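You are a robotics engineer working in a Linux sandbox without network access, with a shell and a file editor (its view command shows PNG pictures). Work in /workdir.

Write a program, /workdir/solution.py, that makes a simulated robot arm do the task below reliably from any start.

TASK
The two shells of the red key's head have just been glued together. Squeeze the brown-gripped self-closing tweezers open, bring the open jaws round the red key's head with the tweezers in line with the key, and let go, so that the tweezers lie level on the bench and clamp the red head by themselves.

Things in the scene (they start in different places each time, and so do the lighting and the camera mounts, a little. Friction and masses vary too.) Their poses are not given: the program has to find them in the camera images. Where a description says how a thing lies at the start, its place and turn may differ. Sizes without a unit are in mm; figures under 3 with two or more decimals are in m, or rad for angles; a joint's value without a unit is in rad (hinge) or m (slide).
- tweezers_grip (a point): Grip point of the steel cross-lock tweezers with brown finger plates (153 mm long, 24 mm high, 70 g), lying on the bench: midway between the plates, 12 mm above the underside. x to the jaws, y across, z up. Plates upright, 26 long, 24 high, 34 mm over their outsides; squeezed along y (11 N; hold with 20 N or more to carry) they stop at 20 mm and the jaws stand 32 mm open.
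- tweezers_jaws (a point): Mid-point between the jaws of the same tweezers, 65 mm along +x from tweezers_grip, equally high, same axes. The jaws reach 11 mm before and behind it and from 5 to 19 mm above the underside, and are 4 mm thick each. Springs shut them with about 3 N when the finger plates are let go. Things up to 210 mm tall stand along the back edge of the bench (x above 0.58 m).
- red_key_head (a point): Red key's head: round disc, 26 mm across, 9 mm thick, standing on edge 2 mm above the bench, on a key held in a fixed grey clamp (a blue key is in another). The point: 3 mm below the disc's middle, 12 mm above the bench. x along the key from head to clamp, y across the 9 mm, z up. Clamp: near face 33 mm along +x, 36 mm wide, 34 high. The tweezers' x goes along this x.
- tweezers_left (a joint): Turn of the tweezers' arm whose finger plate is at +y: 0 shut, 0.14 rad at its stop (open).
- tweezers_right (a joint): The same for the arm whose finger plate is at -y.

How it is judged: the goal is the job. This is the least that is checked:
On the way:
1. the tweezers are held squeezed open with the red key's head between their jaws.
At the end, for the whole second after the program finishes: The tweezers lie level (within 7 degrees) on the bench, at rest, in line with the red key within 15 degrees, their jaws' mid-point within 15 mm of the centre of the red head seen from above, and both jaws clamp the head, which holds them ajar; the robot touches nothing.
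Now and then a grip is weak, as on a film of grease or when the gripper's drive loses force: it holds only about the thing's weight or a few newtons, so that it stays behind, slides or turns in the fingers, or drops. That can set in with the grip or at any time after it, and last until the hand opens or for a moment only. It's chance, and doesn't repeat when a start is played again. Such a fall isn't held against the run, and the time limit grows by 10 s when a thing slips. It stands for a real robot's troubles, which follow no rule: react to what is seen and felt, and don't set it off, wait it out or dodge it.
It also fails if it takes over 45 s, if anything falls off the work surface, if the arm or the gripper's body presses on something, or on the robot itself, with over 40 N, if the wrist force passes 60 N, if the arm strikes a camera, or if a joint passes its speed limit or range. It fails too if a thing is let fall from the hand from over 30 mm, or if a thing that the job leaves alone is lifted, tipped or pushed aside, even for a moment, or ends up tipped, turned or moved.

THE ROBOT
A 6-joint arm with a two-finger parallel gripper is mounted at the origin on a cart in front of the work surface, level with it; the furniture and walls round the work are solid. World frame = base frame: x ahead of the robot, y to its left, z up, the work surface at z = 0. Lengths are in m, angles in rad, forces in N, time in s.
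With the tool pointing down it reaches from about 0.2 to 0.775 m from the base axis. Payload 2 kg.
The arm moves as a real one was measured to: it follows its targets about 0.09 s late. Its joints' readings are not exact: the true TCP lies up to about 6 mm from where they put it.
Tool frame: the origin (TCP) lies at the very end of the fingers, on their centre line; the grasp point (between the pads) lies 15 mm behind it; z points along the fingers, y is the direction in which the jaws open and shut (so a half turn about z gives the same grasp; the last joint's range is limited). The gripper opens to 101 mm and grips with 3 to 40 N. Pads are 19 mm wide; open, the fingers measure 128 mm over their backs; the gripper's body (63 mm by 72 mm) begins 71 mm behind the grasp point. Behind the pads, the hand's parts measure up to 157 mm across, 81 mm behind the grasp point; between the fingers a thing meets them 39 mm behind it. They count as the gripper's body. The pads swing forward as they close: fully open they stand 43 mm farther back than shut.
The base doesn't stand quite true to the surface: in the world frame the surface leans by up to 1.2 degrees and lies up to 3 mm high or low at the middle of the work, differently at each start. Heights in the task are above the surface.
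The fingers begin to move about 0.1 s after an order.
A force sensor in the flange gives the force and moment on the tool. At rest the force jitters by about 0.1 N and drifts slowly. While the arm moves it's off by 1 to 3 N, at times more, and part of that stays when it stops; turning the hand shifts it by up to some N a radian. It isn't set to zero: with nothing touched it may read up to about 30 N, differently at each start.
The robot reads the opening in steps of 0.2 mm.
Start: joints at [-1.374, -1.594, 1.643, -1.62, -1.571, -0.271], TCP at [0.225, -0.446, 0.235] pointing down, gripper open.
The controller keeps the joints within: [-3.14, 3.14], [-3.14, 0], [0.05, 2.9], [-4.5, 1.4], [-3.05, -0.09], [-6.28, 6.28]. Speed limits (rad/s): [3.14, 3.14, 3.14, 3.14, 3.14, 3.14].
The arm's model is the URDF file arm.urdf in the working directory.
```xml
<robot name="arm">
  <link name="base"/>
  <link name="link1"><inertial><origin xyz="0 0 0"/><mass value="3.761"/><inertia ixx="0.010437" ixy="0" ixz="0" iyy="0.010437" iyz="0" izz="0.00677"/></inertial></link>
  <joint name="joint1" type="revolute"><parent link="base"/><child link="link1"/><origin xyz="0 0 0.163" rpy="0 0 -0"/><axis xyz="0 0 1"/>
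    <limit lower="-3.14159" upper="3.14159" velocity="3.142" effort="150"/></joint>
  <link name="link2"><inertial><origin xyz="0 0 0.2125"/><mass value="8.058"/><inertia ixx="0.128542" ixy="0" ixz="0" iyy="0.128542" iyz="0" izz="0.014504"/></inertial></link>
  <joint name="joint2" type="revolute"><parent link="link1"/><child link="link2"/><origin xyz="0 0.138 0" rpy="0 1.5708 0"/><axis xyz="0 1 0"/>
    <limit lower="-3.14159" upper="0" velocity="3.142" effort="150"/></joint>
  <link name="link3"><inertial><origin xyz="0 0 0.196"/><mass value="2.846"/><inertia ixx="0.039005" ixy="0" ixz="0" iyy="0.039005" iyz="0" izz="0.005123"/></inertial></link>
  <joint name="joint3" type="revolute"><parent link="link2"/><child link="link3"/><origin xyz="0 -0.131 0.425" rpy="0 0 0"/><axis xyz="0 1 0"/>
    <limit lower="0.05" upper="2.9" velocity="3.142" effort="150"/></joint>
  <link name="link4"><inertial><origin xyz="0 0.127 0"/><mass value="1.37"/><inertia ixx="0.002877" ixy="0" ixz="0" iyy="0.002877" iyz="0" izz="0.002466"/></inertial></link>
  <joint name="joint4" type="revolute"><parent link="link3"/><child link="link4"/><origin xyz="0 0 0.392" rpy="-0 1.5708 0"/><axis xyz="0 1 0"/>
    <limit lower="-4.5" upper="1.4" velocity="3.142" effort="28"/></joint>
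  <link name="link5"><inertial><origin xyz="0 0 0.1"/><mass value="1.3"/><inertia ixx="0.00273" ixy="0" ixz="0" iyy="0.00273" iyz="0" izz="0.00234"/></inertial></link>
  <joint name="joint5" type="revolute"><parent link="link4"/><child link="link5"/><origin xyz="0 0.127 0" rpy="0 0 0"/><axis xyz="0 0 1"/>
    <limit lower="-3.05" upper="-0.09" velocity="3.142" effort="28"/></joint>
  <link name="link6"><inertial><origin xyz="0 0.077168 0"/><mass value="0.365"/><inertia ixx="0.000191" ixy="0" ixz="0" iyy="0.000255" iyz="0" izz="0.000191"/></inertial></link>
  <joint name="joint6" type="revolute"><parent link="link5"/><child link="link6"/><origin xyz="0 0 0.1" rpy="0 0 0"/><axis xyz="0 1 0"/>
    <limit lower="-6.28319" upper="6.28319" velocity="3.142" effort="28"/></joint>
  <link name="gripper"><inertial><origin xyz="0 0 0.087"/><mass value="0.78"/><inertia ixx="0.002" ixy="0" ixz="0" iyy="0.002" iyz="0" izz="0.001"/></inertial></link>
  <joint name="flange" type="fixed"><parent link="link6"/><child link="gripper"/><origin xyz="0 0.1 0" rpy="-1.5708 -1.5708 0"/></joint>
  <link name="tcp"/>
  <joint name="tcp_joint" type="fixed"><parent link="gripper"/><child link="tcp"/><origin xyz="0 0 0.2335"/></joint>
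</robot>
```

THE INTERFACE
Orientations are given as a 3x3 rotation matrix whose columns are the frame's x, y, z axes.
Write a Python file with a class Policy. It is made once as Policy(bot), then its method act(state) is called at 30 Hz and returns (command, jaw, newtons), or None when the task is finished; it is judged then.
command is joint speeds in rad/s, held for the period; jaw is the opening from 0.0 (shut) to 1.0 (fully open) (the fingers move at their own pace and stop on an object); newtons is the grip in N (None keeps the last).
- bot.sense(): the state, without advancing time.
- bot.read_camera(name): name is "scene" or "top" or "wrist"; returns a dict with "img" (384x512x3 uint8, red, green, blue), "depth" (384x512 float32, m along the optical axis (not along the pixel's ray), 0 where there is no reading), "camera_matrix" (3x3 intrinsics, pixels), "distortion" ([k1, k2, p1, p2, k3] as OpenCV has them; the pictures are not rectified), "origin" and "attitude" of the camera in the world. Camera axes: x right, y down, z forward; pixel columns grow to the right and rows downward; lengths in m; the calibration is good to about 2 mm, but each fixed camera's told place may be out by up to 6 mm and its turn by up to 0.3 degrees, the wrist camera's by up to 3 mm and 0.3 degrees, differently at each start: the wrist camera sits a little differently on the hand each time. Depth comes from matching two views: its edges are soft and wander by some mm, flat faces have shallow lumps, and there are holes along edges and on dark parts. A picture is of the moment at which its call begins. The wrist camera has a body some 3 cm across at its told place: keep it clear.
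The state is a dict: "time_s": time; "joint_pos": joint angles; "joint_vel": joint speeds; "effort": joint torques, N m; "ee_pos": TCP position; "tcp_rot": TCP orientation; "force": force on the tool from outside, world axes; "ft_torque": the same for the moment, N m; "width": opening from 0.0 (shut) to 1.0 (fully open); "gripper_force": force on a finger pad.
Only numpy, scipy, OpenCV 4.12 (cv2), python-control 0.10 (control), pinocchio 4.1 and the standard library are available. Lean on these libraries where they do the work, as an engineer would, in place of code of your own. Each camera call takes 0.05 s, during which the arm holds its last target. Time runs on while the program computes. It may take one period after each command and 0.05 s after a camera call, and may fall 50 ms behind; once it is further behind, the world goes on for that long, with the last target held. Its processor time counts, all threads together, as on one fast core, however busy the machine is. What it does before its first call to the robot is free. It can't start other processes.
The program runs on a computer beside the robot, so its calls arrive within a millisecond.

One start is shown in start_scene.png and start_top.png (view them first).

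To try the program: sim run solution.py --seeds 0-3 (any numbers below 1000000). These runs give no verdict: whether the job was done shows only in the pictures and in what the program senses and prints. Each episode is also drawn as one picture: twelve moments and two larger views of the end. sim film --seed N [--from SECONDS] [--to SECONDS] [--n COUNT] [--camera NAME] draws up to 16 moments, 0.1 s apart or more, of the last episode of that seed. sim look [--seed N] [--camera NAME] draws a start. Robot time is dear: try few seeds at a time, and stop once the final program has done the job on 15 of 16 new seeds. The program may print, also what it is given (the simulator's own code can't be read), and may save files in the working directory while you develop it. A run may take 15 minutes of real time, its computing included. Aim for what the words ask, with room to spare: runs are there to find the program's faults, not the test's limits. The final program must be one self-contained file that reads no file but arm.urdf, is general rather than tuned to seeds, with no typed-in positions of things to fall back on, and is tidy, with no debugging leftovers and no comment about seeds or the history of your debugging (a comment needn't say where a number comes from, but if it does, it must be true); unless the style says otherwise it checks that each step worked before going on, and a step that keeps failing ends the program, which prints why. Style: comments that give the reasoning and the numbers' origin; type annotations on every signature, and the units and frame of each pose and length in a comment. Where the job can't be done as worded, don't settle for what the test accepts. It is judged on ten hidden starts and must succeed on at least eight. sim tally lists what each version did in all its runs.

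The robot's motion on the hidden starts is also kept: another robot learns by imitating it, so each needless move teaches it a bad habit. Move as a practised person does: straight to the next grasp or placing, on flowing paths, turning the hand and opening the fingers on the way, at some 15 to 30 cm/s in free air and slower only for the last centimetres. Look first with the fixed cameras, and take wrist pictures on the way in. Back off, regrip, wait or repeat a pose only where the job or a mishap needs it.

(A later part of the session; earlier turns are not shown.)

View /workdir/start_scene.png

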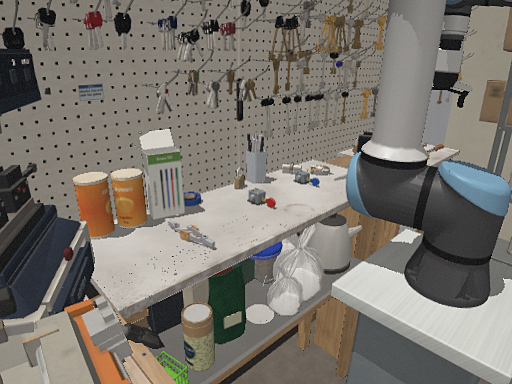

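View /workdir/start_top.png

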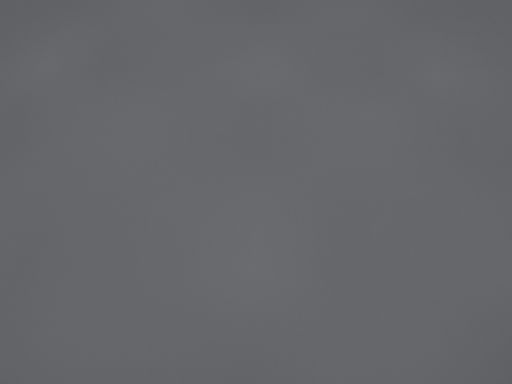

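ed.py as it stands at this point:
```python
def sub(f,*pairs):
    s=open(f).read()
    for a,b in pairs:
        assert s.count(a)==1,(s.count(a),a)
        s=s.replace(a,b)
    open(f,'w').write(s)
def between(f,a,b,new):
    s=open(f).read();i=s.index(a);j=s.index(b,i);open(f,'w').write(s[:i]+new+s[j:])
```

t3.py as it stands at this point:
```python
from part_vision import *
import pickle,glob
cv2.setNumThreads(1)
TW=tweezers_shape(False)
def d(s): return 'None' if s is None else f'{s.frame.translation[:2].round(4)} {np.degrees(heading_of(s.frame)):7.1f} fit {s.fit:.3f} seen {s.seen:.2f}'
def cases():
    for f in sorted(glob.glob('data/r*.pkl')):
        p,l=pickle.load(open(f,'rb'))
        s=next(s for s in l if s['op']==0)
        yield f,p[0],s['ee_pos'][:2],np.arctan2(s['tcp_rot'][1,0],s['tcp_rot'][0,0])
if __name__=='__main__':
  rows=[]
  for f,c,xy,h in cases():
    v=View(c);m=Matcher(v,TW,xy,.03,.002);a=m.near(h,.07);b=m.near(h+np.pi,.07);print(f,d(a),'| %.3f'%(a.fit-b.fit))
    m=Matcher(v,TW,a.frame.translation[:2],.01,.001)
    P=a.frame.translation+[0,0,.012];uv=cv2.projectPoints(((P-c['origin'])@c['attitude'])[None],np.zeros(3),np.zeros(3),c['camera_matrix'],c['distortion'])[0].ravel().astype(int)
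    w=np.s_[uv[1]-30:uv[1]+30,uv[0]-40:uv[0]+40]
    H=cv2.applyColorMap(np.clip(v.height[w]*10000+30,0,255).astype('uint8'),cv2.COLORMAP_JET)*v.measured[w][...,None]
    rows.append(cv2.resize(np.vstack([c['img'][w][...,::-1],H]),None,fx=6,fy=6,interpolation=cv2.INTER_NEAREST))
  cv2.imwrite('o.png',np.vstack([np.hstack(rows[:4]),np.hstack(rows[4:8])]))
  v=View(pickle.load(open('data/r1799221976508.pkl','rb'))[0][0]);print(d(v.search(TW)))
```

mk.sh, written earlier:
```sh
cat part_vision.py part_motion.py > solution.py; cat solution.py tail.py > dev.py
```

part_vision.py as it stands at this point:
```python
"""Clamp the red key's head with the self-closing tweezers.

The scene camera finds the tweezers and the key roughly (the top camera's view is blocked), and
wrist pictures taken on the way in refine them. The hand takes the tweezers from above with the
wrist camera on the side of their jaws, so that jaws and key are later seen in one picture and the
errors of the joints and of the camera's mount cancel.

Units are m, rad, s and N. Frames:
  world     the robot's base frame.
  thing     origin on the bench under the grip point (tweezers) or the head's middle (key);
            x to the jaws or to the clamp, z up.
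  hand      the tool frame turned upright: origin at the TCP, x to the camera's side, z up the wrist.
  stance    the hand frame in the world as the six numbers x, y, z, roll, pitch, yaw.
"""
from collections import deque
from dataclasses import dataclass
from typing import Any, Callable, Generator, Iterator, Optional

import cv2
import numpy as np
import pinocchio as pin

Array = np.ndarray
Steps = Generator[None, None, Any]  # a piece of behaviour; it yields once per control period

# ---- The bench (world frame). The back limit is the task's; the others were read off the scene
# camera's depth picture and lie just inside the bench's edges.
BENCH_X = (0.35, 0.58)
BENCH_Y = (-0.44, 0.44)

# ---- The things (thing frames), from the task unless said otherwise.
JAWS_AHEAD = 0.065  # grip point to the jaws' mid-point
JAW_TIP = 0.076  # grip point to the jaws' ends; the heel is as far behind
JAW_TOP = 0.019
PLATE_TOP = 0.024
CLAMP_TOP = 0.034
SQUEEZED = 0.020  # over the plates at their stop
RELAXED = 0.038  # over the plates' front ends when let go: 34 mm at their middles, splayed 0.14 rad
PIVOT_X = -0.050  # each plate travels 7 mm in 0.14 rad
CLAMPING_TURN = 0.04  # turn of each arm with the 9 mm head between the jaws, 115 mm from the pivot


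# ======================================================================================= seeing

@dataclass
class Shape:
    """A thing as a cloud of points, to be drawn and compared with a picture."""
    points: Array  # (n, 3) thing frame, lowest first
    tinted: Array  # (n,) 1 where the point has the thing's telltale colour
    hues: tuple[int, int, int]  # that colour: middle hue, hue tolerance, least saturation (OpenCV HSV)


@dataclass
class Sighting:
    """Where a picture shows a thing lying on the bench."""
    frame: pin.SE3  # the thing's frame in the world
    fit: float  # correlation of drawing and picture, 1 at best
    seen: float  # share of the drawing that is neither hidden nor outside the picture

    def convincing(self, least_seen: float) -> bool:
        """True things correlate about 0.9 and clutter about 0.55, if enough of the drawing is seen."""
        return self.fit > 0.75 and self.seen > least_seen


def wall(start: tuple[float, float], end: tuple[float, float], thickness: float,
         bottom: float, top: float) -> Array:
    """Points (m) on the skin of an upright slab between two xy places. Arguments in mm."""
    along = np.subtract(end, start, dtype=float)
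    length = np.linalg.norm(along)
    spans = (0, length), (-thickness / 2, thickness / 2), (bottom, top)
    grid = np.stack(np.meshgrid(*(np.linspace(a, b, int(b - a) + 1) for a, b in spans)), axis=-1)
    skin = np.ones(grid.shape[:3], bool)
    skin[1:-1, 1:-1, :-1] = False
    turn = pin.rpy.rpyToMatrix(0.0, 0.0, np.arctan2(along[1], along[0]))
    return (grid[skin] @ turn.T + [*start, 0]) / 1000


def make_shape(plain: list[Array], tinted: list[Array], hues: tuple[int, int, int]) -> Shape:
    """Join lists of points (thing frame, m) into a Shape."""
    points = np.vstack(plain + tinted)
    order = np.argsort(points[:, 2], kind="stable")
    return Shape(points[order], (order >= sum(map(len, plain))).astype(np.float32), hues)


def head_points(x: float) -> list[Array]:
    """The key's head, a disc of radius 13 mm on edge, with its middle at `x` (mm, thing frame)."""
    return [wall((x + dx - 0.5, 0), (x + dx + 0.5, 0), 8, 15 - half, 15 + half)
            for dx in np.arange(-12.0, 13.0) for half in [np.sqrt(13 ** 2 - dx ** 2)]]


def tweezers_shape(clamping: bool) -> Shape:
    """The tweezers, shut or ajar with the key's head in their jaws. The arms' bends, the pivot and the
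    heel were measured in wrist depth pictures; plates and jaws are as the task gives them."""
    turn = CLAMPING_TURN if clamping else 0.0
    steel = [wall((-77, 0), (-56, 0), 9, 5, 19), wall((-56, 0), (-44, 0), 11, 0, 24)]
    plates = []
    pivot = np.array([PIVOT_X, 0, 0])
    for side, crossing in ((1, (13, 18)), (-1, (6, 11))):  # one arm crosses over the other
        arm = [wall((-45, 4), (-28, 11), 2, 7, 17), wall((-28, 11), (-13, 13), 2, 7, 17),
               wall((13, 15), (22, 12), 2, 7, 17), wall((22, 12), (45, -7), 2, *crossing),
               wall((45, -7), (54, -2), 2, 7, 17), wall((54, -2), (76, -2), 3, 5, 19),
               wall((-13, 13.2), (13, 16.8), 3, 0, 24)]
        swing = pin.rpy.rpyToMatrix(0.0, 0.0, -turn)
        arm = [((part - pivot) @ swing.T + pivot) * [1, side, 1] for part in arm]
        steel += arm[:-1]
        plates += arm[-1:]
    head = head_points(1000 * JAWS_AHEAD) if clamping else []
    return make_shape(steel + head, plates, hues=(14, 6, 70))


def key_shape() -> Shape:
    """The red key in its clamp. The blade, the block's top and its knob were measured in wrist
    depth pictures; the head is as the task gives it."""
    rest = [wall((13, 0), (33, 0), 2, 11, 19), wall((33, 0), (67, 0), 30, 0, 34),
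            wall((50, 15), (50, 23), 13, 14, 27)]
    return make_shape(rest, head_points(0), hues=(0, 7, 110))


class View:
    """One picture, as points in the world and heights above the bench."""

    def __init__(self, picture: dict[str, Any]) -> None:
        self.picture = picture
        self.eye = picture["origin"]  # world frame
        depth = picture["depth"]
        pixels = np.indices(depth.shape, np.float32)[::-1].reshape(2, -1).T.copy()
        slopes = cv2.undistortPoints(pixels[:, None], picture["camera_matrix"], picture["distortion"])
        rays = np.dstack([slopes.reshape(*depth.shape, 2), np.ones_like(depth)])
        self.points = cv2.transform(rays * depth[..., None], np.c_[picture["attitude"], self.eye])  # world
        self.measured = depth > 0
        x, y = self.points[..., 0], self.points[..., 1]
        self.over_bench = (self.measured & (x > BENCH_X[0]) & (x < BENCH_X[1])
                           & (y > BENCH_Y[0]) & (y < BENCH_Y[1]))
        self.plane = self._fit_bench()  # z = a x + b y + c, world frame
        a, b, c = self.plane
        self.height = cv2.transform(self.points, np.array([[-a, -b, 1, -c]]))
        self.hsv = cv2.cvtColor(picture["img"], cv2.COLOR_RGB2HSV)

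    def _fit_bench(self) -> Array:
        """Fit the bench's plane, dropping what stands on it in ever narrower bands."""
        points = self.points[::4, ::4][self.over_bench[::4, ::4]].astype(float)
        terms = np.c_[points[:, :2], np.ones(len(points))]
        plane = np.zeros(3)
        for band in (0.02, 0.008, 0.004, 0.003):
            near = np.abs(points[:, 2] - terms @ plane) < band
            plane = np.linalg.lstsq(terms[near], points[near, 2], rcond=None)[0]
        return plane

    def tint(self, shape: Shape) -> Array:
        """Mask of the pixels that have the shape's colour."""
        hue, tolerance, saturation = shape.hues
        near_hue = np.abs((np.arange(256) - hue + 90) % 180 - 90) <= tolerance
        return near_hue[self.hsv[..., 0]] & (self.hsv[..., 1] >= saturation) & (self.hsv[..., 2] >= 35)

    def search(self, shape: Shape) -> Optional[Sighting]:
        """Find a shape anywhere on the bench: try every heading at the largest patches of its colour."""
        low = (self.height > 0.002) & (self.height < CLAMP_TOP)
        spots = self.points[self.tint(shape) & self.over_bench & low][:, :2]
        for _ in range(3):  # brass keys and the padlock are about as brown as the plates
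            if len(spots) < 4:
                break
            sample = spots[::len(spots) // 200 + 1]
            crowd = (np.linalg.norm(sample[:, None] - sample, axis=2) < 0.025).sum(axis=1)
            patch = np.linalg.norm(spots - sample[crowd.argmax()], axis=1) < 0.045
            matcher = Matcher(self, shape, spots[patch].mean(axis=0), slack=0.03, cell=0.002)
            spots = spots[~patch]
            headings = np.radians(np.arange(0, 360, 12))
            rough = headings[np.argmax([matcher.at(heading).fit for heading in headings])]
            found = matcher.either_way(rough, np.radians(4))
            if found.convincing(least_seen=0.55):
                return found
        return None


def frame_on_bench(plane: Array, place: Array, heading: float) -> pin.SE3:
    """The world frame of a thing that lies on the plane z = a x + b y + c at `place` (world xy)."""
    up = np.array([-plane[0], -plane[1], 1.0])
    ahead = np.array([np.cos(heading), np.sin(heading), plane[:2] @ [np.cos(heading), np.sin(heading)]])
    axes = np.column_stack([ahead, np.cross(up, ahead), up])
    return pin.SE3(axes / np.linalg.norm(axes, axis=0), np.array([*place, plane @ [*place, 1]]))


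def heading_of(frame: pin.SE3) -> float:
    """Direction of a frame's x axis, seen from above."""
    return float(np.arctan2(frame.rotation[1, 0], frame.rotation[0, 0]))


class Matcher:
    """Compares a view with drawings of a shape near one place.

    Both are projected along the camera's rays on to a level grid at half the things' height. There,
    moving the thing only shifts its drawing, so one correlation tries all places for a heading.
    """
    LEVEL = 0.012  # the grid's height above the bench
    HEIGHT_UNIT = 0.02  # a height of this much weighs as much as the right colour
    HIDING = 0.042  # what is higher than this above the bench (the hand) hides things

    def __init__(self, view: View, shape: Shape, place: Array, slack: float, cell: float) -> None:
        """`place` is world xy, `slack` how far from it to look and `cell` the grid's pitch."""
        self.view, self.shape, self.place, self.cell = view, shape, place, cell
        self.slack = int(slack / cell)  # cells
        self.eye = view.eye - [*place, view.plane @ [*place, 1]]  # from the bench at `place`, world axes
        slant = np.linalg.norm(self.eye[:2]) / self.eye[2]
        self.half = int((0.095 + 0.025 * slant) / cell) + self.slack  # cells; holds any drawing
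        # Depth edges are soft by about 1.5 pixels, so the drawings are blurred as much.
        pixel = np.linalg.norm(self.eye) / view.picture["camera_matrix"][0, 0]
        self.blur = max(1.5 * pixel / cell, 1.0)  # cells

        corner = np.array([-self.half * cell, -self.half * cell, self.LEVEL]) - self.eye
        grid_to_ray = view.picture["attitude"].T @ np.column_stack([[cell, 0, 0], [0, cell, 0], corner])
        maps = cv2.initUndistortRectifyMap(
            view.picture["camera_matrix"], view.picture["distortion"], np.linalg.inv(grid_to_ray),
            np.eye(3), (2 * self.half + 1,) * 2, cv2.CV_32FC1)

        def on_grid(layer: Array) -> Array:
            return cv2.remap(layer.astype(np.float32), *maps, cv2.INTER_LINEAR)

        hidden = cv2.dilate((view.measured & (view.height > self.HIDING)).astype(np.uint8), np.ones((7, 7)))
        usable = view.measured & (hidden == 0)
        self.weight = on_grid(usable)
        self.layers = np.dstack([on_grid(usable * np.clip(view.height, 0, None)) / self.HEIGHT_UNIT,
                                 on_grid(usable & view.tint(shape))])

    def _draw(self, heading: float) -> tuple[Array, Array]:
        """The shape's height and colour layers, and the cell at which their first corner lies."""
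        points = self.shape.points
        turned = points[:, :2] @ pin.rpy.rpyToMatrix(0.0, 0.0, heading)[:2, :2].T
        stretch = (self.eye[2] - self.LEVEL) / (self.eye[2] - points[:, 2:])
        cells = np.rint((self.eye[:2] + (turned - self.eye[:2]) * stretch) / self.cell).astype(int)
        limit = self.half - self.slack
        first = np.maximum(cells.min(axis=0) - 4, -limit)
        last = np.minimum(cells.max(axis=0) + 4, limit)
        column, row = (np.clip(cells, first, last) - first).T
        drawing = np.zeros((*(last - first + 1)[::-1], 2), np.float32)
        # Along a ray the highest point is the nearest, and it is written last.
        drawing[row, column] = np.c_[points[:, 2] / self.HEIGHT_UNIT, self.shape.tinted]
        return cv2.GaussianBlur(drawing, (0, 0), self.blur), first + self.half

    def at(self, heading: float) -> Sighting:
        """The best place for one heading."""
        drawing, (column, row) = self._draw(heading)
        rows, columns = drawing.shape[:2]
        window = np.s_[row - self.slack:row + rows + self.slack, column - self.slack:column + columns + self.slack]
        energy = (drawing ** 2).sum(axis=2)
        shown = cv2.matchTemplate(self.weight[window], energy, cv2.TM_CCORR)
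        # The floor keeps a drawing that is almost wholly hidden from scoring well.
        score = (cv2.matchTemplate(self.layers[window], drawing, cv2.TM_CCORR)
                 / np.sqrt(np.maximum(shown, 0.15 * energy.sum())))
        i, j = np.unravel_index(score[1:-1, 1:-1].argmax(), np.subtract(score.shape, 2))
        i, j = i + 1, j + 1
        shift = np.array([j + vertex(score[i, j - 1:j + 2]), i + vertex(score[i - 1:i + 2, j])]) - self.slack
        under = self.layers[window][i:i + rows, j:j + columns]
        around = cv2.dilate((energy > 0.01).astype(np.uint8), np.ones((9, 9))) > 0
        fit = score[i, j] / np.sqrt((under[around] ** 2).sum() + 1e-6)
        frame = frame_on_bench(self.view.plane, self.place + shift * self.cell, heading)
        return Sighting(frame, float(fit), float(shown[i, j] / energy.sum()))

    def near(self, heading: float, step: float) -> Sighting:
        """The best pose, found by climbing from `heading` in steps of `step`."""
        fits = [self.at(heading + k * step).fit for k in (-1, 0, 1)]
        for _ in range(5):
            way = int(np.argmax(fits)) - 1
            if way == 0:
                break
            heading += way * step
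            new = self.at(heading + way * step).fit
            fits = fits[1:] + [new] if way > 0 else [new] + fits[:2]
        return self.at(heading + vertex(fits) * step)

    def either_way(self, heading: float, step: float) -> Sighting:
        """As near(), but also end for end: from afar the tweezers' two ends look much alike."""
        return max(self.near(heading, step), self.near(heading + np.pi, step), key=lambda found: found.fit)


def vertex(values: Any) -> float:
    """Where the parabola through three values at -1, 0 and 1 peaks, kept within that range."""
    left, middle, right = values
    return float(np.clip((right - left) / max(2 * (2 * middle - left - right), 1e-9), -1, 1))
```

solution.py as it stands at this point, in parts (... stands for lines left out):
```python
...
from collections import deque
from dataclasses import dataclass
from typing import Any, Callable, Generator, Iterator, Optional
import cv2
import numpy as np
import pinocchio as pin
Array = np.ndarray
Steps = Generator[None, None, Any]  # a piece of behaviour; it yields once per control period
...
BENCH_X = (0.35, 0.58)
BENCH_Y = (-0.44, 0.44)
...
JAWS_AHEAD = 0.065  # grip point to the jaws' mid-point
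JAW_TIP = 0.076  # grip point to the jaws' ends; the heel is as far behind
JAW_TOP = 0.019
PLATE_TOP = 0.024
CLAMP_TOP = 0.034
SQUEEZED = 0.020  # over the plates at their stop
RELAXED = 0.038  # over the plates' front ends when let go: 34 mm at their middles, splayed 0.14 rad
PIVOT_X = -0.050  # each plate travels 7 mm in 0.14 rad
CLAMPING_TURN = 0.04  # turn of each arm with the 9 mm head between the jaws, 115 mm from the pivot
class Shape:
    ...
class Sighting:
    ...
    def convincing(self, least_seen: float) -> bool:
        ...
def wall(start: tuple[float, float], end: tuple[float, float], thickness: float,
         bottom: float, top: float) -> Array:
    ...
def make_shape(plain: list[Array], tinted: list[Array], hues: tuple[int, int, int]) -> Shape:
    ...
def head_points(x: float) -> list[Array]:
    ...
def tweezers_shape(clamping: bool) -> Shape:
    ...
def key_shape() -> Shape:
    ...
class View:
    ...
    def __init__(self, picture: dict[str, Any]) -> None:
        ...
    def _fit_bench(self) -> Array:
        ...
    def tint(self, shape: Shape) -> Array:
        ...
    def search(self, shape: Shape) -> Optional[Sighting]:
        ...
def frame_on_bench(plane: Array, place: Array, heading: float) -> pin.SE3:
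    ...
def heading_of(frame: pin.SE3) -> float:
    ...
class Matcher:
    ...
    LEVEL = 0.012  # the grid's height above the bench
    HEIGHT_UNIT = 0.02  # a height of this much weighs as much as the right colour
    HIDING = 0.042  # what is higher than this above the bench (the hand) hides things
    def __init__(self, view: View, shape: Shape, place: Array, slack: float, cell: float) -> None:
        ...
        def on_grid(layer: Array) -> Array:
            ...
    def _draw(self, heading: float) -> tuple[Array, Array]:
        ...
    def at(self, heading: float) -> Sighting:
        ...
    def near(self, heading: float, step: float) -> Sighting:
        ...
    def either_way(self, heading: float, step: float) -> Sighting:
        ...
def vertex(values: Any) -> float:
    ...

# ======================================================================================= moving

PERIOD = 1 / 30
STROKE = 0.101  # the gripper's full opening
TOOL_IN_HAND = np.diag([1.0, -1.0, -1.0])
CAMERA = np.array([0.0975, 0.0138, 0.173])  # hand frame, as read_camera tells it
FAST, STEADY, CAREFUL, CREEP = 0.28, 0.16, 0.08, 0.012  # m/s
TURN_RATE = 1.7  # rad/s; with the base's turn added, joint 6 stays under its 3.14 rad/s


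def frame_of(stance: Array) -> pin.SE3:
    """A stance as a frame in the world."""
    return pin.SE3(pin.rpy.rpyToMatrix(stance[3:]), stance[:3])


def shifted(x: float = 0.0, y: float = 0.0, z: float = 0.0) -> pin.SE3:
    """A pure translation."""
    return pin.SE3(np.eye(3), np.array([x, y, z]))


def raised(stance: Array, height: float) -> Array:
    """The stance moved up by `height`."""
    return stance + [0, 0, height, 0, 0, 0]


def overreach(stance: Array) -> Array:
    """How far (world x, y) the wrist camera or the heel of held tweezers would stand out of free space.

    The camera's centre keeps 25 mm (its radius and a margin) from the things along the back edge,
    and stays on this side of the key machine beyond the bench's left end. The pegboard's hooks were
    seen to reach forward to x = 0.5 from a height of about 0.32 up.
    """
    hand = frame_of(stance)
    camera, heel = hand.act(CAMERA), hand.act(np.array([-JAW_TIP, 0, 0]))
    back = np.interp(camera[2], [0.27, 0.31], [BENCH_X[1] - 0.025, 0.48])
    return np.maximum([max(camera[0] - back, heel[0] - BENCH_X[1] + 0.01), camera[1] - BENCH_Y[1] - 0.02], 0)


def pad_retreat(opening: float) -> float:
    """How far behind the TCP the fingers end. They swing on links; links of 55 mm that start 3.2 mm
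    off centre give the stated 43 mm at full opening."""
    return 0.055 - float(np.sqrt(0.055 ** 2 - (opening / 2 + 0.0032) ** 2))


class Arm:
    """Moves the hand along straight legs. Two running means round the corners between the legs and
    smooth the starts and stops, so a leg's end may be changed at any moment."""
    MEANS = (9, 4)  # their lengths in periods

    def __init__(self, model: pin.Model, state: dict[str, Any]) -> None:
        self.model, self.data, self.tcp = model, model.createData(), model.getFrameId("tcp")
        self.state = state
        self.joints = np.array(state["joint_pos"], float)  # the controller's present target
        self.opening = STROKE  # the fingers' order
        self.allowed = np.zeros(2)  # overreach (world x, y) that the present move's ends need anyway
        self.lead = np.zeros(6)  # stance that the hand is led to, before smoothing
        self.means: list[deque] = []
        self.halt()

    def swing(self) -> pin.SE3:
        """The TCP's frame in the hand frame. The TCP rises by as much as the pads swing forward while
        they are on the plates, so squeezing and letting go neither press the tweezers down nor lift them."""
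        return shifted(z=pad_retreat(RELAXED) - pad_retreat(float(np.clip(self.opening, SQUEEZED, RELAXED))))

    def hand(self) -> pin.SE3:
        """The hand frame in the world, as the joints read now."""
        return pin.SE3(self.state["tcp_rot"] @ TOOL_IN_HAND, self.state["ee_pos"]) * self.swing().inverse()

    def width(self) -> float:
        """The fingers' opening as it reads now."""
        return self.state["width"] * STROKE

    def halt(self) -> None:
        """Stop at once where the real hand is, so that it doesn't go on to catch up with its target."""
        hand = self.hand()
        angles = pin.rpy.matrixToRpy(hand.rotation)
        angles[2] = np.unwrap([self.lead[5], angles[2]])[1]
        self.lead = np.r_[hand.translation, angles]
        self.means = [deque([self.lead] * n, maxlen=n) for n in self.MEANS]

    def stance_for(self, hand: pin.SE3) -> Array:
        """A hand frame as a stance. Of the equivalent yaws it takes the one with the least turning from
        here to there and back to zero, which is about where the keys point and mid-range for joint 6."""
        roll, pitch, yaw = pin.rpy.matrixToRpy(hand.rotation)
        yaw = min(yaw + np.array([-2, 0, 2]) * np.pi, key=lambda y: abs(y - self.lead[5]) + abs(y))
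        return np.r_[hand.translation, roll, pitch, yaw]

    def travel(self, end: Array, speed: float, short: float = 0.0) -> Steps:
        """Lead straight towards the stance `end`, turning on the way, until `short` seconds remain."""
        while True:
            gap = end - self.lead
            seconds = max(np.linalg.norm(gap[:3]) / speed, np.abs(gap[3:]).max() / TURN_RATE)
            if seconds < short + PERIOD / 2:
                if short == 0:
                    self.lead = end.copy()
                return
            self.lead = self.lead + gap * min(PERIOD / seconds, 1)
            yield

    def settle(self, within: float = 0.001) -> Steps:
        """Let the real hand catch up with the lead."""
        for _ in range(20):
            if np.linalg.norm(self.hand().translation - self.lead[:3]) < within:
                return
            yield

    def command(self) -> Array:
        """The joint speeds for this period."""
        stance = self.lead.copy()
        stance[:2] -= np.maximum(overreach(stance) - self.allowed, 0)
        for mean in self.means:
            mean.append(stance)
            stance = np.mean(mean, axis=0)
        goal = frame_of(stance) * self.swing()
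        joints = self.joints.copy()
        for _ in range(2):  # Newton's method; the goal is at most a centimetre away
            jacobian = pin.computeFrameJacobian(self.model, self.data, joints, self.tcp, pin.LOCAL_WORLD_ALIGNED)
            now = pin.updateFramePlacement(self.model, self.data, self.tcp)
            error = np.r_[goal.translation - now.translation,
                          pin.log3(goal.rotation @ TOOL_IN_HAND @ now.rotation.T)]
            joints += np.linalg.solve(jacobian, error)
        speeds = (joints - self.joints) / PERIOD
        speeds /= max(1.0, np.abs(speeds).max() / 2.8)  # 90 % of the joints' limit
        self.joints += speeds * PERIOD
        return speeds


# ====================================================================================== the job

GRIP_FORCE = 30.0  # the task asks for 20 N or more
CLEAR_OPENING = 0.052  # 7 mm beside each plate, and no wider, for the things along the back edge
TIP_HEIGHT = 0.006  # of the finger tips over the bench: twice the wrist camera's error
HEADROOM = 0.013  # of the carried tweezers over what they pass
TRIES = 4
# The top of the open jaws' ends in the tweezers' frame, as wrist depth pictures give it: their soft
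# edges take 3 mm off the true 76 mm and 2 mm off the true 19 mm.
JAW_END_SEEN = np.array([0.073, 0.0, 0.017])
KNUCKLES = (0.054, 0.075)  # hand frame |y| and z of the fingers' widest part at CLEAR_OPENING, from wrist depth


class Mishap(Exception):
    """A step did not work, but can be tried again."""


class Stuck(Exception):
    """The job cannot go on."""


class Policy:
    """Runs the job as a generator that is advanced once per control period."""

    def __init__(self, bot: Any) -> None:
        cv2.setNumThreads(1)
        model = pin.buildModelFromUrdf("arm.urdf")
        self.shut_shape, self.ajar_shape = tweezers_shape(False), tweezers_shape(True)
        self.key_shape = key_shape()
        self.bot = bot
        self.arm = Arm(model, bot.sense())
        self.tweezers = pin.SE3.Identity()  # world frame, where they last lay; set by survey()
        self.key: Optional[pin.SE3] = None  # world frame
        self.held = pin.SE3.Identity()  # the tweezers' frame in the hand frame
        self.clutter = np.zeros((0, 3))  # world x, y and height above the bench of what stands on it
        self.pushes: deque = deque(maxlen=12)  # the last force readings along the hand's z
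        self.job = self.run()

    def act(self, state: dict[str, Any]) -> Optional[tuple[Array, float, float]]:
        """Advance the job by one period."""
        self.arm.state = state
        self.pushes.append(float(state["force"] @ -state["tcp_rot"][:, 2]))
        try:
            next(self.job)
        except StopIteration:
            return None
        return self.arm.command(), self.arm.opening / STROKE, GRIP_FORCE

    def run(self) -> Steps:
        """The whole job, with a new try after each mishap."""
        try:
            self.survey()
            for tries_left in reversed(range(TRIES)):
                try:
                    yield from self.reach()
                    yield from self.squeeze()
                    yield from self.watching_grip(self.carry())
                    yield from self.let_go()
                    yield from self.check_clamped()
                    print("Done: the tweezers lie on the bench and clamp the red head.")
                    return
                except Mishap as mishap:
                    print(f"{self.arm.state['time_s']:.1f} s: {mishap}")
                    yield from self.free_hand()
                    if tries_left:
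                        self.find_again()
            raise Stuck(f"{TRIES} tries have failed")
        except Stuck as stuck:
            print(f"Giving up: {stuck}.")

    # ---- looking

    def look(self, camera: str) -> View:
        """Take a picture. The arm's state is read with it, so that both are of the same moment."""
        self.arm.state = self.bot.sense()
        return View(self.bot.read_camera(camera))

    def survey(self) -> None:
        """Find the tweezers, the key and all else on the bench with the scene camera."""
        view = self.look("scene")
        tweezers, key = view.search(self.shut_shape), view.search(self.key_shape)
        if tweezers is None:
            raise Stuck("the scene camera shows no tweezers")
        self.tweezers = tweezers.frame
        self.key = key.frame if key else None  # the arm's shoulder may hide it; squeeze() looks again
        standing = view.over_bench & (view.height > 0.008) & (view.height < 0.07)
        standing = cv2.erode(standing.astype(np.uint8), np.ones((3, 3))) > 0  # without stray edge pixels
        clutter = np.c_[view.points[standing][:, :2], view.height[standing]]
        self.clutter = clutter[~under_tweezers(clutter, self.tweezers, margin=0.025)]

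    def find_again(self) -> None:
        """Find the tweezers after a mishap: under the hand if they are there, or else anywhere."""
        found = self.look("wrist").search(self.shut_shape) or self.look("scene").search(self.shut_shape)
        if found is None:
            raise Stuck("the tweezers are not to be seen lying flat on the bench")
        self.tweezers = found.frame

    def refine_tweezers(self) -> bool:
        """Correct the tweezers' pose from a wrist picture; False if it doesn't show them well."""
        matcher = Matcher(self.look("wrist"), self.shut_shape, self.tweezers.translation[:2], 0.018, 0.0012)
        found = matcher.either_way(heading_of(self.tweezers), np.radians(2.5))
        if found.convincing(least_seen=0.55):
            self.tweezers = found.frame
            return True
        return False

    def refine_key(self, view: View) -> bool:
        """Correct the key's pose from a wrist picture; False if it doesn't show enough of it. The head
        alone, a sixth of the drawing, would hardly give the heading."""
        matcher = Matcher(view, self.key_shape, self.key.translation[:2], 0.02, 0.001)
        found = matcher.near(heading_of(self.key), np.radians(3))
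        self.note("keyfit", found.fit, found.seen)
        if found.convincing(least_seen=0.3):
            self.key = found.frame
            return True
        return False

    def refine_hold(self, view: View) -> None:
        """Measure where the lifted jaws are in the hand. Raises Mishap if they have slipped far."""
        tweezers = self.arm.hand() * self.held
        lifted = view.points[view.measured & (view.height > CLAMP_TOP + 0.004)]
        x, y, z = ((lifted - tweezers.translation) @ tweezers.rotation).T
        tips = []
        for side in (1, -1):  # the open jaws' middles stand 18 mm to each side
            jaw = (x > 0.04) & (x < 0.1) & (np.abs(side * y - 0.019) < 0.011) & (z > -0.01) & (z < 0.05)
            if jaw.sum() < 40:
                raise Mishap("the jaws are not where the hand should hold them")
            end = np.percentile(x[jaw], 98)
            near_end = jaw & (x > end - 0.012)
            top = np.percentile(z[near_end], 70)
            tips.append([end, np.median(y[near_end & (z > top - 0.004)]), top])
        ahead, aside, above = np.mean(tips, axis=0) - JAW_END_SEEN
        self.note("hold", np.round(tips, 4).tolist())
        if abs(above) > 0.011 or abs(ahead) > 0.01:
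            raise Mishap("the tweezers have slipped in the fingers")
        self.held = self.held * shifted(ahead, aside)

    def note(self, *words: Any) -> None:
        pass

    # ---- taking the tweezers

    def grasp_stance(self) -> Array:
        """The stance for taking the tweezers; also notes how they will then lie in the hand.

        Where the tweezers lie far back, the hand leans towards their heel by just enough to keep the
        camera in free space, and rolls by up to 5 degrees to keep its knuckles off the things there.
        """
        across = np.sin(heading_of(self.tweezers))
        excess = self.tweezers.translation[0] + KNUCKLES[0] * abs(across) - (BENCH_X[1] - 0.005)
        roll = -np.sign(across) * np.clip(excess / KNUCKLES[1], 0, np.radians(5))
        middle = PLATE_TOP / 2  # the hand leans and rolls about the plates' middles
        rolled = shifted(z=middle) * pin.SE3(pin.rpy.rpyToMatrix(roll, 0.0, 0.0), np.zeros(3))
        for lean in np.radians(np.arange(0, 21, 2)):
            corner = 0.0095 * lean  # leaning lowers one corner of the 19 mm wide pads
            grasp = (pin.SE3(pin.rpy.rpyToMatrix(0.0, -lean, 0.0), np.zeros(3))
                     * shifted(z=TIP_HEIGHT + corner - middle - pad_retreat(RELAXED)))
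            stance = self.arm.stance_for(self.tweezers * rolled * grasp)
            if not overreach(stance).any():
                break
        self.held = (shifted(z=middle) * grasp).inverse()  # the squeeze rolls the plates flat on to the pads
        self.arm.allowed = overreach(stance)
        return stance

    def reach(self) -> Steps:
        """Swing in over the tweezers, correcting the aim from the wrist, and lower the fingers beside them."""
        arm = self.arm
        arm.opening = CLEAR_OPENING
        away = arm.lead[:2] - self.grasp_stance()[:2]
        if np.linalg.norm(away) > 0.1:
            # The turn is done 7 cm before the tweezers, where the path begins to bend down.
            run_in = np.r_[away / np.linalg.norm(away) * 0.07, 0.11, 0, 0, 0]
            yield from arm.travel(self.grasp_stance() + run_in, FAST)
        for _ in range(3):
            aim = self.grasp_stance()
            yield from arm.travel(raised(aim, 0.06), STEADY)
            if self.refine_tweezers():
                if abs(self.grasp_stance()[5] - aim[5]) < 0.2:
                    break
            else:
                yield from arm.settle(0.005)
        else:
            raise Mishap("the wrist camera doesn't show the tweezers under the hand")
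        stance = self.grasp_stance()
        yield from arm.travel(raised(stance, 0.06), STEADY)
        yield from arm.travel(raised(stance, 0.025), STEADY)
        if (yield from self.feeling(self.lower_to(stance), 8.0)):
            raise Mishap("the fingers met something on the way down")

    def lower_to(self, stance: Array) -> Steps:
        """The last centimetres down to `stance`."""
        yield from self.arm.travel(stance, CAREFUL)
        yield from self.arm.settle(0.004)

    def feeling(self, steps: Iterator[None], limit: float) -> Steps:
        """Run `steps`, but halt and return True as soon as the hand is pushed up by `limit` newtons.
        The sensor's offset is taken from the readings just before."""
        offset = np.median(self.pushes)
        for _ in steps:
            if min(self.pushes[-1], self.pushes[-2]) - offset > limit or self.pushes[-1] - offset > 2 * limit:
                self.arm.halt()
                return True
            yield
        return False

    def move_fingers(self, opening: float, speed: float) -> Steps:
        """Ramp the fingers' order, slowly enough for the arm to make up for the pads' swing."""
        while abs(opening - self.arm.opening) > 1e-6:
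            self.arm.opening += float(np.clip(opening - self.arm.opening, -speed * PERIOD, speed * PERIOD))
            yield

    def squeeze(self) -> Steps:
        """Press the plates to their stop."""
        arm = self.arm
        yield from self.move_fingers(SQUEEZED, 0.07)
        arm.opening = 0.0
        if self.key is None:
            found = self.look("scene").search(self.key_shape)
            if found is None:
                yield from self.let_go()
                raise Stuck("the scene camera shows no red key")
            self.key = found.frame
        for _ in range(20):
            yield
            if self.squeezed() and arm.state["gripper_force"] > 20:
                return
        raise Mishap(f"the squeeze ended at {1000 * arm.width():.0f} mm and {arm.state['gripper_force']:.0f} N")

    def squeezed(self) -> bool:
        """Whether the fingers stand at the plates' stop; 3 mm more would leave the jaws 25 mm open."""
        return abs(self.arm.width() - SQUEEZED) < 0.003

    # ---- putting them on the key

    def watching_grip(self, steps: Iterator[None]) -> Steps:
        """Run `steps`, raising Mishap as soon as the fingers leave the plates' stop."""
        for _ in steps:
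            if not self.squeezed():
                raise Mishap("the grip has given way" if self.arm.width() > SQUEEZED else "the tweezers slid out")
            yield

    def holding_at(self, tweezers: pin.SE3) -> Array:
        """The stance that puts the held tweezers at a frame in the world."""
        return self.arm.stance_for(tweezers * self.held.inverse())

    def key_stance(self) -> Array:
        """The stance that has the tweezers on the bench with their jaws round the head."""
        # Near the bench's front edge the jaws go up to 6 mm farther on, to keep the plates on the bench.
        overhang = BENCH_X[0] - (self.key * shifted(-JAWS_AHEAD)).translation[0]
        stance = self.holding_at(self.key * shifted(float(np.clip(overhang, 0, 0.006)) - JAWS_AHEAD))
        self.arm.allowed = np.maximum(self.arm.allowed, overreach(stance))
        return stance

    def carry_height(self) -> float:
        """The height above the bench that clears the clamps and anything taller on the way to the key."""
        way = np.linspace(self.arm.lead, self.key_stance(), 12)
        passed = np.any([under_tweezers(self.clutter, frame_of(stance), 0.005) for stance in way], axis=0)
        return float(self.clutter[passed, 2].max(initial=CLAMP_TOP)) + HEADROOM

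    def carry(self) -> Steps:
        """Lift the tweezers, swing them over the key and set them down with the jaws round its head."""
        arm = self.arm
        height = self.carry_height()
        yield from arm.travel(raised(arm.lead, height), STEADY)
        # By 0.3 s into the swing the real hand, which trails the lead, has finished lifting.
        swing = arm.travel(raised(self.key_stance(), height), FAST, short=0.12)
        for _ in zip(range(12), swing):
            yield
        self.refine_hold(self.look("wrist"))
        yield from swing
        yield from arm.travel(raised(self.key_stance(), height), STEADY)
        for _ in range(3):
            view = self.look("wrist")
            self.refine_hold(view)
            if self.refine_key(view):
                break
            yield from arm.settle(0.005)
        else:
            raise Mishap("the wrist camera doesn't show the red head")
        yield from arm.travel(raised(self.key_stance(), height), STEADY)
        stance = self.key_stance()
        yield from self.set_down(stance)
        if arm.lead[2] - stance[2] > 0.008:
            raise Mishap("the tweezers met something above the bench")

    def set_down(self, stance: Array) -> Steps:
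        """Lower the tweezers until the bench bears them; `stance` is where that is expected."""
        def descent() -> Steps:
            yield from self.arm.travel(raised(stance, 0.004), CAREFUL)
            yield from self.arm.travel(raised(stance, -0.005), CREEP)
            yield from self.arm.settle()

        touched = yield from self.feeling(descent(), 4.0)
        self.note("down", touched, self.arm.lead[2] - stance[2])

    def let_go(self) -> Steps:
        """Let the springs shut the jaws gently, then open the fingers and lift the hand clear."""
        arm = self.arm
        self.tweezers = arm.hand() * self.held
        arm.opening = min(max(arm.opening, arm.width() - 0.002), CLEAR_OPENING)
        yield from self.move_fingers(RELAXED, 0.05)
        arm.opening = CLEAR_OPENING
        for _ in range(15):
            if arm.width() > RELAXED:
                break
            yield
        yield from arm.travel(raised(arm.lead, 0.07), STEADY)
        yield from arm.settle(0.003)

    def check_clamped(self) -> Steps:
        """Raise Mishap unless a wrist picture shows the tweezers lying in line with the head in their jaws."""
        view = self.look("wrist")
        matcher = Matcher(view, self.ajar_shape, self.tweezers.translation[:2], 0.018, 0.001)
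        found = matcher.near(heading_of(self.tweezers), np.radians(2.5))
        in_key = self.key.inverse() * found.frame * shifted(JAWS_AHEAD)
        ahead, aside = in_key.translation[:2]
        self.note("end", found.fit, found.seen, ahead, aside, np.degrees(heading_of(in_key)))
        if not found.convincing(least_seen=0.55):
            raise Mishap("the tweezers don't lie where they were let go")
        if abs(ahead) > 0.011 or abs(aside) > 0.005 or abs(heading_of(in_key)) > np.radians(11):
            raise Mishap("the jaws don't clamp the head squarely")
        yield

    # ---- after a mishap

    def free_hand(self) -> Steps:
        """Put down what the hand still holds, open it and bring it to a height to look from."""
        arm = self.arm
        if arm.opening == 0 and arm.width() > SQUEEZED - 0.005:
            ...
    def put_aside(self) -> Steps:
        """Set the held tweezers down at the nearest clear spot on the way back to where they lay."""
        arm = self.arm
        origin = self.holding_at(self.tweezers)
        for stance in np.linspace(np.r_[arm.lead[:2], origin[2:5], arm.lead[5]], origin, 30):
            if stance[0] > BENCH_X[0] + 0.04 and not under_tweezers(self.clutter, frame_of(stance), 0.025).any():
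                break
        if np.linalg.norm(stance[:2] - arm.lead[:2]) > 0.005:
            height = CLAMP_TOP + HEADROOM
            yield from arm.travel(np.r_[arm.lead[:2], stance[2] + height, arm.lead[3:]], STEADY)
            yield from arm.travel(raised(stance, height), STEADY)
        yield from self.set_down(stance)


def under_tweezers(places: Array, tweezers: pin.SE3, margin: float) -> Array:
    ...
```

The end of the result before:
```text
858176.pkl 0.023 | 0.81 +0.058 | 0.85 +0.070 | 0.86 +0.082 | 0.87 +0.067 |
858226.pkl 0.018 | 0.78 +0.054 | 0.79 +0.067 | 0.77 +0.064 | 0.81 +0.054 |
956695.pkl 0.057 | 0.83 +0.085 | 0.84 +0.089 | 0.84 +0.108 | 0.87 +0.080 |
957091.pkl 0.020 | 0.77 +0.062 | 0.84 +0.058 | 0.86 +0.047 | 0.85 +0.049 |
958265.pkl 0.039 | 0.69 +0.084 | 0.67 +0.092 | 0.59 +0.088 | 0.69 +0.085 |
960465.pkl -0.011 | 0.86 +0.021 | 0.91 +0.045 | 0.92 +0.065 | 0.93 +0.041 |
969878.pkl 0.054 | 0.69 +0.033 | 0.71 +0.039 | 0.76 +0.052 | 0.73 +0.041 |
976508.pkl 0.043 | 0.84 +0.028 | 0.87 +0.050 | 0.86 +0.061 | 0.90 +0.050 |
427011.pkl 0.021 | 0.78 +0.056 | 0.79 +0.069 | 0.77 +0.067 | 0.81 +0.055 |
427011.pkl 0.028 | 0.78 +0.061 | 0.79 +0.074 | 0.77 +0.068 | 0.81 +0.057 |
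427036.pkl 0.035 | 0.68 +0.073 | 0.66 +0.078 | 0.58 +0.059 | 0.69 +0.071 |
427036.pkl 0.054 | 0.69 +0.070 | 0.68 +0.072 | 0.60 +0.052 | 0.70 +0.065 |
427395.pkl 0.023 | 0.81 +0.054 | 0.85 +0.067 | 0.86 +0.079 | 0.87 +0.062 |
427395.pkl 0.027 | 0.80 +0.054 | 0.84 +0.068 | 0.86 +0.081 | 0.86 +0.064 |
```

```bash
cd /workdir; python3 - <<'E'
from ed import *
M='part_motion.py';V='part_vision.py'
between(V,'    def search(','def frame_on_bench','''    def search(self, shape: Shape) -> Optional[Sighting]:
        """Find a shape anywhere on the bench: try every heading at the largest patches of its colour."""
        low = (self.height > 0.002) & (self.height < CLAMP_TOP)
        spots = self.points[self.tint(shape) & self.over_bench & low][:, :2]
        sightings = []
        for _ in range(3):  # brass keys and the padlock are nearly as brown as the plates
            if len(spots) < 4:
                break
            sample = spots[::len(spots) // 200 + 1]
            crowd = (np.linalg.norm(sample[:, None] - sample, axis=2) < 0.025).sum(axis=1)
            patch = np.linalg.norm(spots - sample[crowd.argmax()], axis=1) < 0.045
            matcher = Matcher(self, shape, spots[patch].mean(axis=0), slack=0.03, cell=0.002)
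            spots = spots[~patch]
            headings = np.radians(np.arange(0, 360, 12))
            rough = headings[np.argmax([matcher.at(heading).fit for heading in headings])]
            # From afar the tweezers' two ends have much the same heights, but not the same outline.
            found = max(matcher.both_ways(rough, np.radians(4)), key=lambda s: s.fit + matcher.outline_fit(s))
            if found.convincing(least_seen=0.55):
                sightings.append(found)
                if found.fit > 0.85:  # better than any clutter
                    break
        return max(sightings, key=lambda s: s.fit, default=None)


''')
between(V,'    def either_way','def vertex','''    def both_ways(self, heading: float, step: float) -> list[Sighting]:
        """The best poses near `heading` and end for end."""
        return [self.near(heading, step), self.near(heading + np.pi, step)]

    def outline_fit(self, sighting: Sighting) -> float:
        """Correlation of the drawing's silhouette with how much darker than the bench the picture is."""
        grey = self._on_grid(cv2.cvtColor(self.view.picture["img"], cv2.COLOR_RGB2GRAY)) + 1
        bench = cv2.morphologyEx(grey, cv2.MORPH_CLOSE, np.ones((int(0.04 / self.cell) | 1,) * 2))
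        darkness = np.minimum(1 - grey / bench, 0.4)
        drawing, corner = self._draw(heading_of(sighting.frame))
        silhouette = cv2.GaussianBlur((drawing[..., 0] > 0).astype(np.float32), (0, 0), 0.7)
        column, row = corner + np.rint((sighting.frame.translation[:2] - self.place) / self.cell).astype(int)
        window = np.pad(darkness, 2)[row:row + len(silhouette) + 4, column:column + silhouette.shape[1] + 4]
        return float(cv2.matchTemplate(window, silhouette, cv2.TM_CCOEFF_NORMED).max())


''')
between(V,'        maps = cv2.init','    def _draw','''        self.maps = cv2.initUndistortRectifyMap(
            view.picture["camera_matrix"], view.picture["distortion"], np.linalg.inv(grid_to_ray),
            np.eye(3), (2 * self.half + 1,) * 2, cv2.CV_32FC1)
        hidden = cv2.dilate((view.measured & (view.height > self.HIDING)).astype(np.uint8), np.ones((7, 7)))
        usable = view.measured & (hidden == 0)
        self.weight = self._on_grid(usable)
        self.layers = np.dstack([self._on_grid(usable * np.clip(view.height, 0, None)) / self.HEIGHT_UNIT,
                                 self._on_grid(usable & view.tint(shape))])

    def _on_grid(self, layer: Array) -> Array:
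        """Resample a layer of the picture on the grid; 0 outside the picture."""
        return cv2.remap(layer.astype(np.float32), *self.maps, cv2.INTER_LINEAR)

''')
sub(V,('return cv2.GaussianBlur(drawing, (0, 0), self.blur), first','return drawing, first'),
('''self._draw(heading)
        rows''','''self._draw(heading)
        drawing = cv2.GaussianBlur(drawing, (0, 0), self.blur)
        rows'''),
('hues=(14, 6, 70)','hues=(14, 4, 70)'),
('True things correlate about 0.9 and clutter about 0.55, if enough of the drawing is seen.','The true things correlate about 0.9, clutter mostly far less, if enough of the drawing is seen.'),
('self.fit > 0.75','self.fit > 0.77'),
('(x < BENCH_X[1])','(x < BENCH_X[1] + 0.01)'))

between(M,'def overreach','def pad_retreat','''def overreach(stance: Array) -> Array:
    """How far (world x, y) the wrist camera or the heel of held tweezers would stand out of free space.

    The camera's centre keeps 25 mm (its radius and a margin) from the things along the back edge,
    and stays on this side of the key machine beyond the bench's left end. Higher up it keeps farther
    forward: the pegboard's hooks were seen to reach to about x = 0.5 from a height of about 0.32 up.
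    """
    hand = frame_of(stance)
    camera, heel = hand.act(CAMERA), hand.act(np.array([-JAW_TIP, 0, 0]))
    back = np.interp(camera[2], [0.27, 0.31], [BENCH_X[1] - 0.025, 0.48])
    return np.maximum([max(camera[0] - back, heel[0] - BENCH_X[1] + 0.01), camera[1] - BENCH_Y[1] - 0.02], 0)


def crowding(stance: Array) -> float:
    """Sum of squares (m^2) of the overreach and of how far the wrist, taken as 60 mm in radius, would
    stand in among the keys that hang at the back."""
    wrist = frame_of(stance).act(WRIST)
    return float((overreach(stance) ** 2).sum() + max(wrist[0] + 0.06 - BENCH_X[1], 0) ** 2)


''')
sub(M,('FAST, STEADY','WRIST = np.array([0.0, 0.0, 0.3335])  # hand frame, joint 6 in the URDF\nFAST, STEADY'),
('0.28, 0.16, 0.08, 0.012','0.28, 0.16, 0.07, 0.012'),
('''def raised(''','''def tilted(roll: float = 0.0, pitch: float = 0.0) -> pin.SE3:
    """A pure turn about x and y."""
    return pin.SE3(pin.rpy.rpyToMatrix(roll, pitch, 0.0), np.zeros(3))


def raised('''),
('GRIP_FORCE = 30.0  # the task asks for 20 N or more','GRIP_FORCE = 26.0  # the pads then read a little over the 20 N that the task asks for'),
('> 20:\n','> 19:\n'),
('''        self.clutter = np.zeros((0, 3))''','''        self.sag = 0.0  # how much lower than `held` says a part of them may hang
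        self.scene_error: Optional[pin.SE3] = None  # world shift from the scene camera's places to the wrist's
        self.clutter = np.zeros((0, 3))'''),
('''        found = self.look("wrist").search(self.shut_shape) or self.look("scene").search(self.shut_shape)
''','''        view = self.look("wrist")
        found = (view.search(self.shut_shape) or view.search(self.ajar_shape)
                 or self.look("scene").search(self.shut_shape))
'''),
('self.key = found.frame\n        for _','self.key = self.scene_error * found.frame\n        for _'),
('''        self.note("hold", np.round(tips, 4).tolist())
        if abs(above) > 0.011 or''','''        self.note("hold", ahead, aside, above)
        self.sag = abs(above)  # jaws that have tipped up mean a heel that hangs low
        if self.sag > 0.008 or'''),
('''                raise Mishap("the jaws are not''','''                self.sag = PLATE_TOP
                raise Mishap("the jaws are not'''),
('''            if not self.squeezed():
''','''            if not self.squeezed() and not self.round_head():
'''),
('''    def holding_at''','''    def round_head(self) -> bool:
        """Whether the held jaws are so far down round the head that letting go would clamp it."""
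        jaws = (self.key.inverse() * self.arm.hand() * self.held).act(np.array([JAWS_AHEAD, 0, 0]))
        return bool(np.linalg.norm(jaws[:2]) < 0.01 and jaws[2] < 0.014)

    def holding_at'''),
('raising Mishap as soon as the fingers leave the plates\' stop."""','raising Mishap if the fingers leave the plates\' stop before the job is as good as done."""'),
)
between(M,'    def refine_tweezers','    def refine_key','''    def refine_tweezers(self) -> bool:
        """Correct the tweezers' pose from a wrist picture; False if it doesn't show them well."""
        jaws = (self.tweezers * shifted(JAWS_AHEAD)).translation
        on_key = self.key is not None and np.linalg.norm(jaws - self.key.translation) < 0.015
        shape = self.ajar_shape if on_key else self.shut_shape
        matcher = Matcher(self.look("wrist"), shape, self.tweezers.translation[:2], 0.02, 0.0012)
        found = max(matcher.both_ways(heading_of(self.tweezers), np.radians(2.5)), key=lambda s: s.fit)
        self.note("twfit", found.fit, found.seen)
        if not found.convincing(least_seen=0.55):
            return False
        if self.scene_error is None:  # the scene camera is off by much the same for all that it showed
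            self.scene_error = shifted(*(found.frame.translation - self.tweezers.translation))
            self.clutter[:, :2] += self.scene_error.translation[:2]
            if self.key is not None:
                self.key = self.scene_error * self.key
        self.tweezers = found.frame
        return True

''')
between(M,'    def grasp_stance','    def reach','''    def grasp_stance(self) -> Array:
        """The stance for taking the tweezers; also notes how they will then lie in the hand.

        Where tweezers or key lie far back, the hand leans towards the heel by just enough to keep the
        camera in free space at both, and rolls by up to 5 degrees to keep its knuckles off the things there.
        """
        across = np.sin(heading_of(self.tweezers))
        excess = self.tweezers.translation[0] + KNUCKLES[0] * abs(across) - (BENCH_X[1] - 0.005)
        roll = -np.sign(across) * np.clip(excess / KNUCKLES[1], 0, np.radians(5))
        middle = shifted(z=PLATE_TOP / 2)  # the hand leans and rolls about the plates' middles
        places = [self.tweezers * middle * tilted(roll=roll)]
        if self.key is not None:
            places.append(self.key * shifted(-JAWS_AHEAD) * middle)
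        # Leaning lowers one corner of the 19 mm wide pads, so the tips rise by as much.
        grasps = [tilted(pitch=-lean) * shifted(z=TIP_HEIGHT + 0.0095 * lean - PLATE_TOP / 2 - pad_retreat(RELAXED))
                  for lean in np.radians(np.arange(0, 21, 2))]
        grasp = min(grasps, key=lambda g: sum(crowding(self.arm.stance_for(place * g)) for place in places))
        self.held = (middle * grasp).inverse()  # without the roll: the squeeze lays the plates flat on the pads
        self.sag = 0.0
        stance = self.arm.stance_for(places[0] * grasp)
        self.arm.allowed = overreach(stance)
        return stance

''')
between(M,'    def reach','    def lower_to','''    def reach(self) -> Steps:
        """Swing in over the tweezers, correcting the aim from the wrist, and lower the fingers beside them."""
        arm = self.arm
        arm.opening = CLEAR_OPENING
        stance = self.grasp_stance()
        away = arm.lead[:2] - stance[:2]
        if np.linalg.norm(away) > 0.1:
            # The turn is done 7 cm before the tweezers, where the path begins to bend down.
            yield from arm.travel(stance + np.r_[away / np.linalg.norm(away) * 0.07, 0.11, 0, 0, 0], FAST)
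        for _ in range(3):
            yield from arm.travel(raised(stance, HOVER), STEADY)
            if self.refine_tweezers():
                aim, stance = stance, self.grasp_stance()
                if abs(stance[5] - aim[5]) < 0.2:  # otherwise they lie end for end: turn and look again
                    break
            else:
                yield from arm.settle(0.005)
        else:
            raise Mishap("the wrist camera doesn't show the tweezers under the hand")
        yield from arm.travel(raised(stance, HOVER - 0.015), STEADY)
        if (yield from self.feeling(self.lower_to(stance), 8.0)):
            raise Mishap("the fingers met something on the way down")

''')
sub(M,('''        yield from self.arm.travel(stance, CAREFUL)
''','''        yield from self.arm.travel(raised(stance, PLATE_TOP), STEADY)
        yield from self.arm.travel(stance, CAREFUL)
'''),('TRIES = 4\n','HOVER = 0.06  # height of the empty hand from which the wrist camera sees the whole tweezers\nTRIES = 4\n'))
between(M,'        # By 0.3 s into','    def let_go','''        # The real hand trails the lead; 0.4 s into the swing it has finished lifting.
        swing = arm.travel(raised(self.key_stance(), height), FAST, short=0.2)
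        for _ in zip(range(12), swing):
            yield
        self.refine_hold(self.look("wrist"))
        yield from swing
        yield from arm.travel(raised(self.key_stance(), height), STEADY)
        for _ in range(10):  # the camera sees only 0.12 ahead of the TCP; the clamp must have come into that
            if (arm.hand() * self.held).actInv(self.key.translation)[0] < JAWS_AHEAD + 0.012:
                break
            yield
        for _ in range(3):
            view = self.look("wrist")
            self.refine_hold(view)
            if self.refine_key(view):
                break
            yield from arm.settle(0.005)
        else:
            raise Mishap("the wrist camera doesn't show the red key")
        stance = self.key_stance()
        yield from arm.travel(raised(stance, height - 0.008), CAREFUL)
        yield from self.set_down(stance)
        if arm.lead[2] - stance[2] > 0.012:
            raise Mishap("the tweezers met something above the bench")

    def set_down(self, stance: Array) -> Steps:
        """Lower the tweezers until the bench bears them; `stance` is where that is expected, to 4 mm.
        The contact is stiff, about 30 N a millimetre, hence the creeping."""
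        def descent() -> Steps:
            slow_from = min(0.004 + self.sag, self.arm.lead[2] - stance[2])
            yield from self.arm.travel(raised(stance, slow_from), CAREFUL)
            yield from self.arm.travel(raised(stance, -0.004), CREEP)
            yield from self.arm.settle()

        # Tweezers that hang askew are pressed harder, which turns them level between the pads.
        touched = yield from self.feeling(descent(), 4.0 if self.sag < 0.003 else 11.0)
        self.note("down", touched, self.arm.lead[2] - stance[2])

''')
between(M,'    def check_clamped','    # ---- after a mishap','''    def check_clamped(self) -> None:
        """Raise Mishap unless a wrist picture shows the tweezers flat on the bench, in line with the key
        and with its head in their jaws. The limits lie well inside the task's 15 mm, 15 and 7 degrees."""
        view = self.look("wrist")
        matcher = Matcher(view, self.ajar_shape, self.tweezers.translation[:2], 0.02, 0.001)
        found = matcher.near(heading_of(self.tweezers), np.radians(2.5))
        if not found.convincing(least_seen=0.55):
            raise Mishap("the tweezers don't lie where they were let go")
        jaws = self.key.inverse() * found.frame * shifted(JAWS_AHEAD)
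        near_grip = np.linalg.norm(view.points[..., :2] - found.frame.translation[:2], axis=2) < 0.03
        plates = view.height[view.measured & near_grip & view.tint(self.ajar_shape)]
        self.note("end", found.fit, found.seen, *jaws.translation[:2], np.degrees(heading_of(jaws)), np.percentile(plates, 85))
        if (np.abs(jaws.translation[:2]) > [0.011, 0.005]).any() or abs(heading_of(jaws)) > np.radians(11):
            raise Mishap("the jaws don't clamp the head squarely")
        if len(plates) == 0 or abs(np.percentile(plates, 85) - PLATE_TOP) > 0.004:
            raise Mishap("the plates don't rest on the bench")

''')
sub(M,('yield from self.check_clamped()','self.check_clamped()'),('raised(arm.lead, 0.07), STEADY','raised(arm.lead, HOVER), STEADY'),
('''        origin = self.holding_at(self.tweezers)
''','''        self.sag = max(self.sag, 0.01)  # there is no telling how a grip that gave way has left them
        origin = self.holding_at(self.tweezers)
'''))
E
sh mk.sh; cat > t5.py <<'E'
from t3 import *
import time
from part_vision import key_shape
K=key_shape()
cs=list(cases())
for f,c,xy,h in cs:
    v=View(c);m=Matcher(v,TW,xy,.03,.002);a,b=m.both_ways(h,.07);t=time.time();s=v.search(TW)
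    print(f[-10:],d(s),'%.0f'%np.degrees(h),'%.3f %.3f'%(a.fit-b.fit,m.outline_fit(a)-m.outline_fit(b)),d(v.search(K)),round(time.time()-t,2))
E
python3 t5.py
```

```text
858176.pkl [0.4606 0.2396]    62.5 fit 0.928 seen 0.95 61 0.023 0.071 [ 0.4026 -0.1809]     2.1 fit 0.991 seen 0.94 0.22
858226.pkl [0.4302 0.3798]   155.4 fit 0.879 seen 0.96 157 0.018 0.044 [ 0.4822 -0.2204]     7.9 fit 0.975 seen 0.93 0.33
956695.pkl [0.4659 0.2654]   -20.2 fit 0.919 seen 0.98 -21 0.056 0.094 [ 0.4321 -0.0199]   -12.0 fit 1.001 seen 0.89 0.21
957091.pkl [0.5282 0.2768]    88.9 fit 0.903 seen 0.96 89 0.020 0.050 [ 0.5234 -0.2269]    -2.7 fit 0.966 seen 0.84 0.23
958265.pkl [0.435  0.2694]   -24.3 fit 0.907 seen 0.92 -24 0.038 0.096 [ 0.4966 -0.1415]   -15.4 fit 0.980 seen 0.89 0.32
960465.pkl [0.6074 0.4003]  -151.4 fit 0.835 seen 0.66 162 -0.011 0.057 [ 0.5655 -0.2232]    -0.6 fit 0.908 seen 0.87 0.41
969878.pkl [0.4903 0.3078]   161.3 fit 0.897 seen 0.97 161 0.054 0.071 [0.4568 0.0379]    -4.4 fit 0.990 seen 0.86 0.33
976508.pkl [0.4599 0.2634]   162.1 fit 0.883 seen 0.90 163 0.043 0.047 [ 0.4499 -0.1169]    17.3 fit 0.987 seen 0.80 0.45
```

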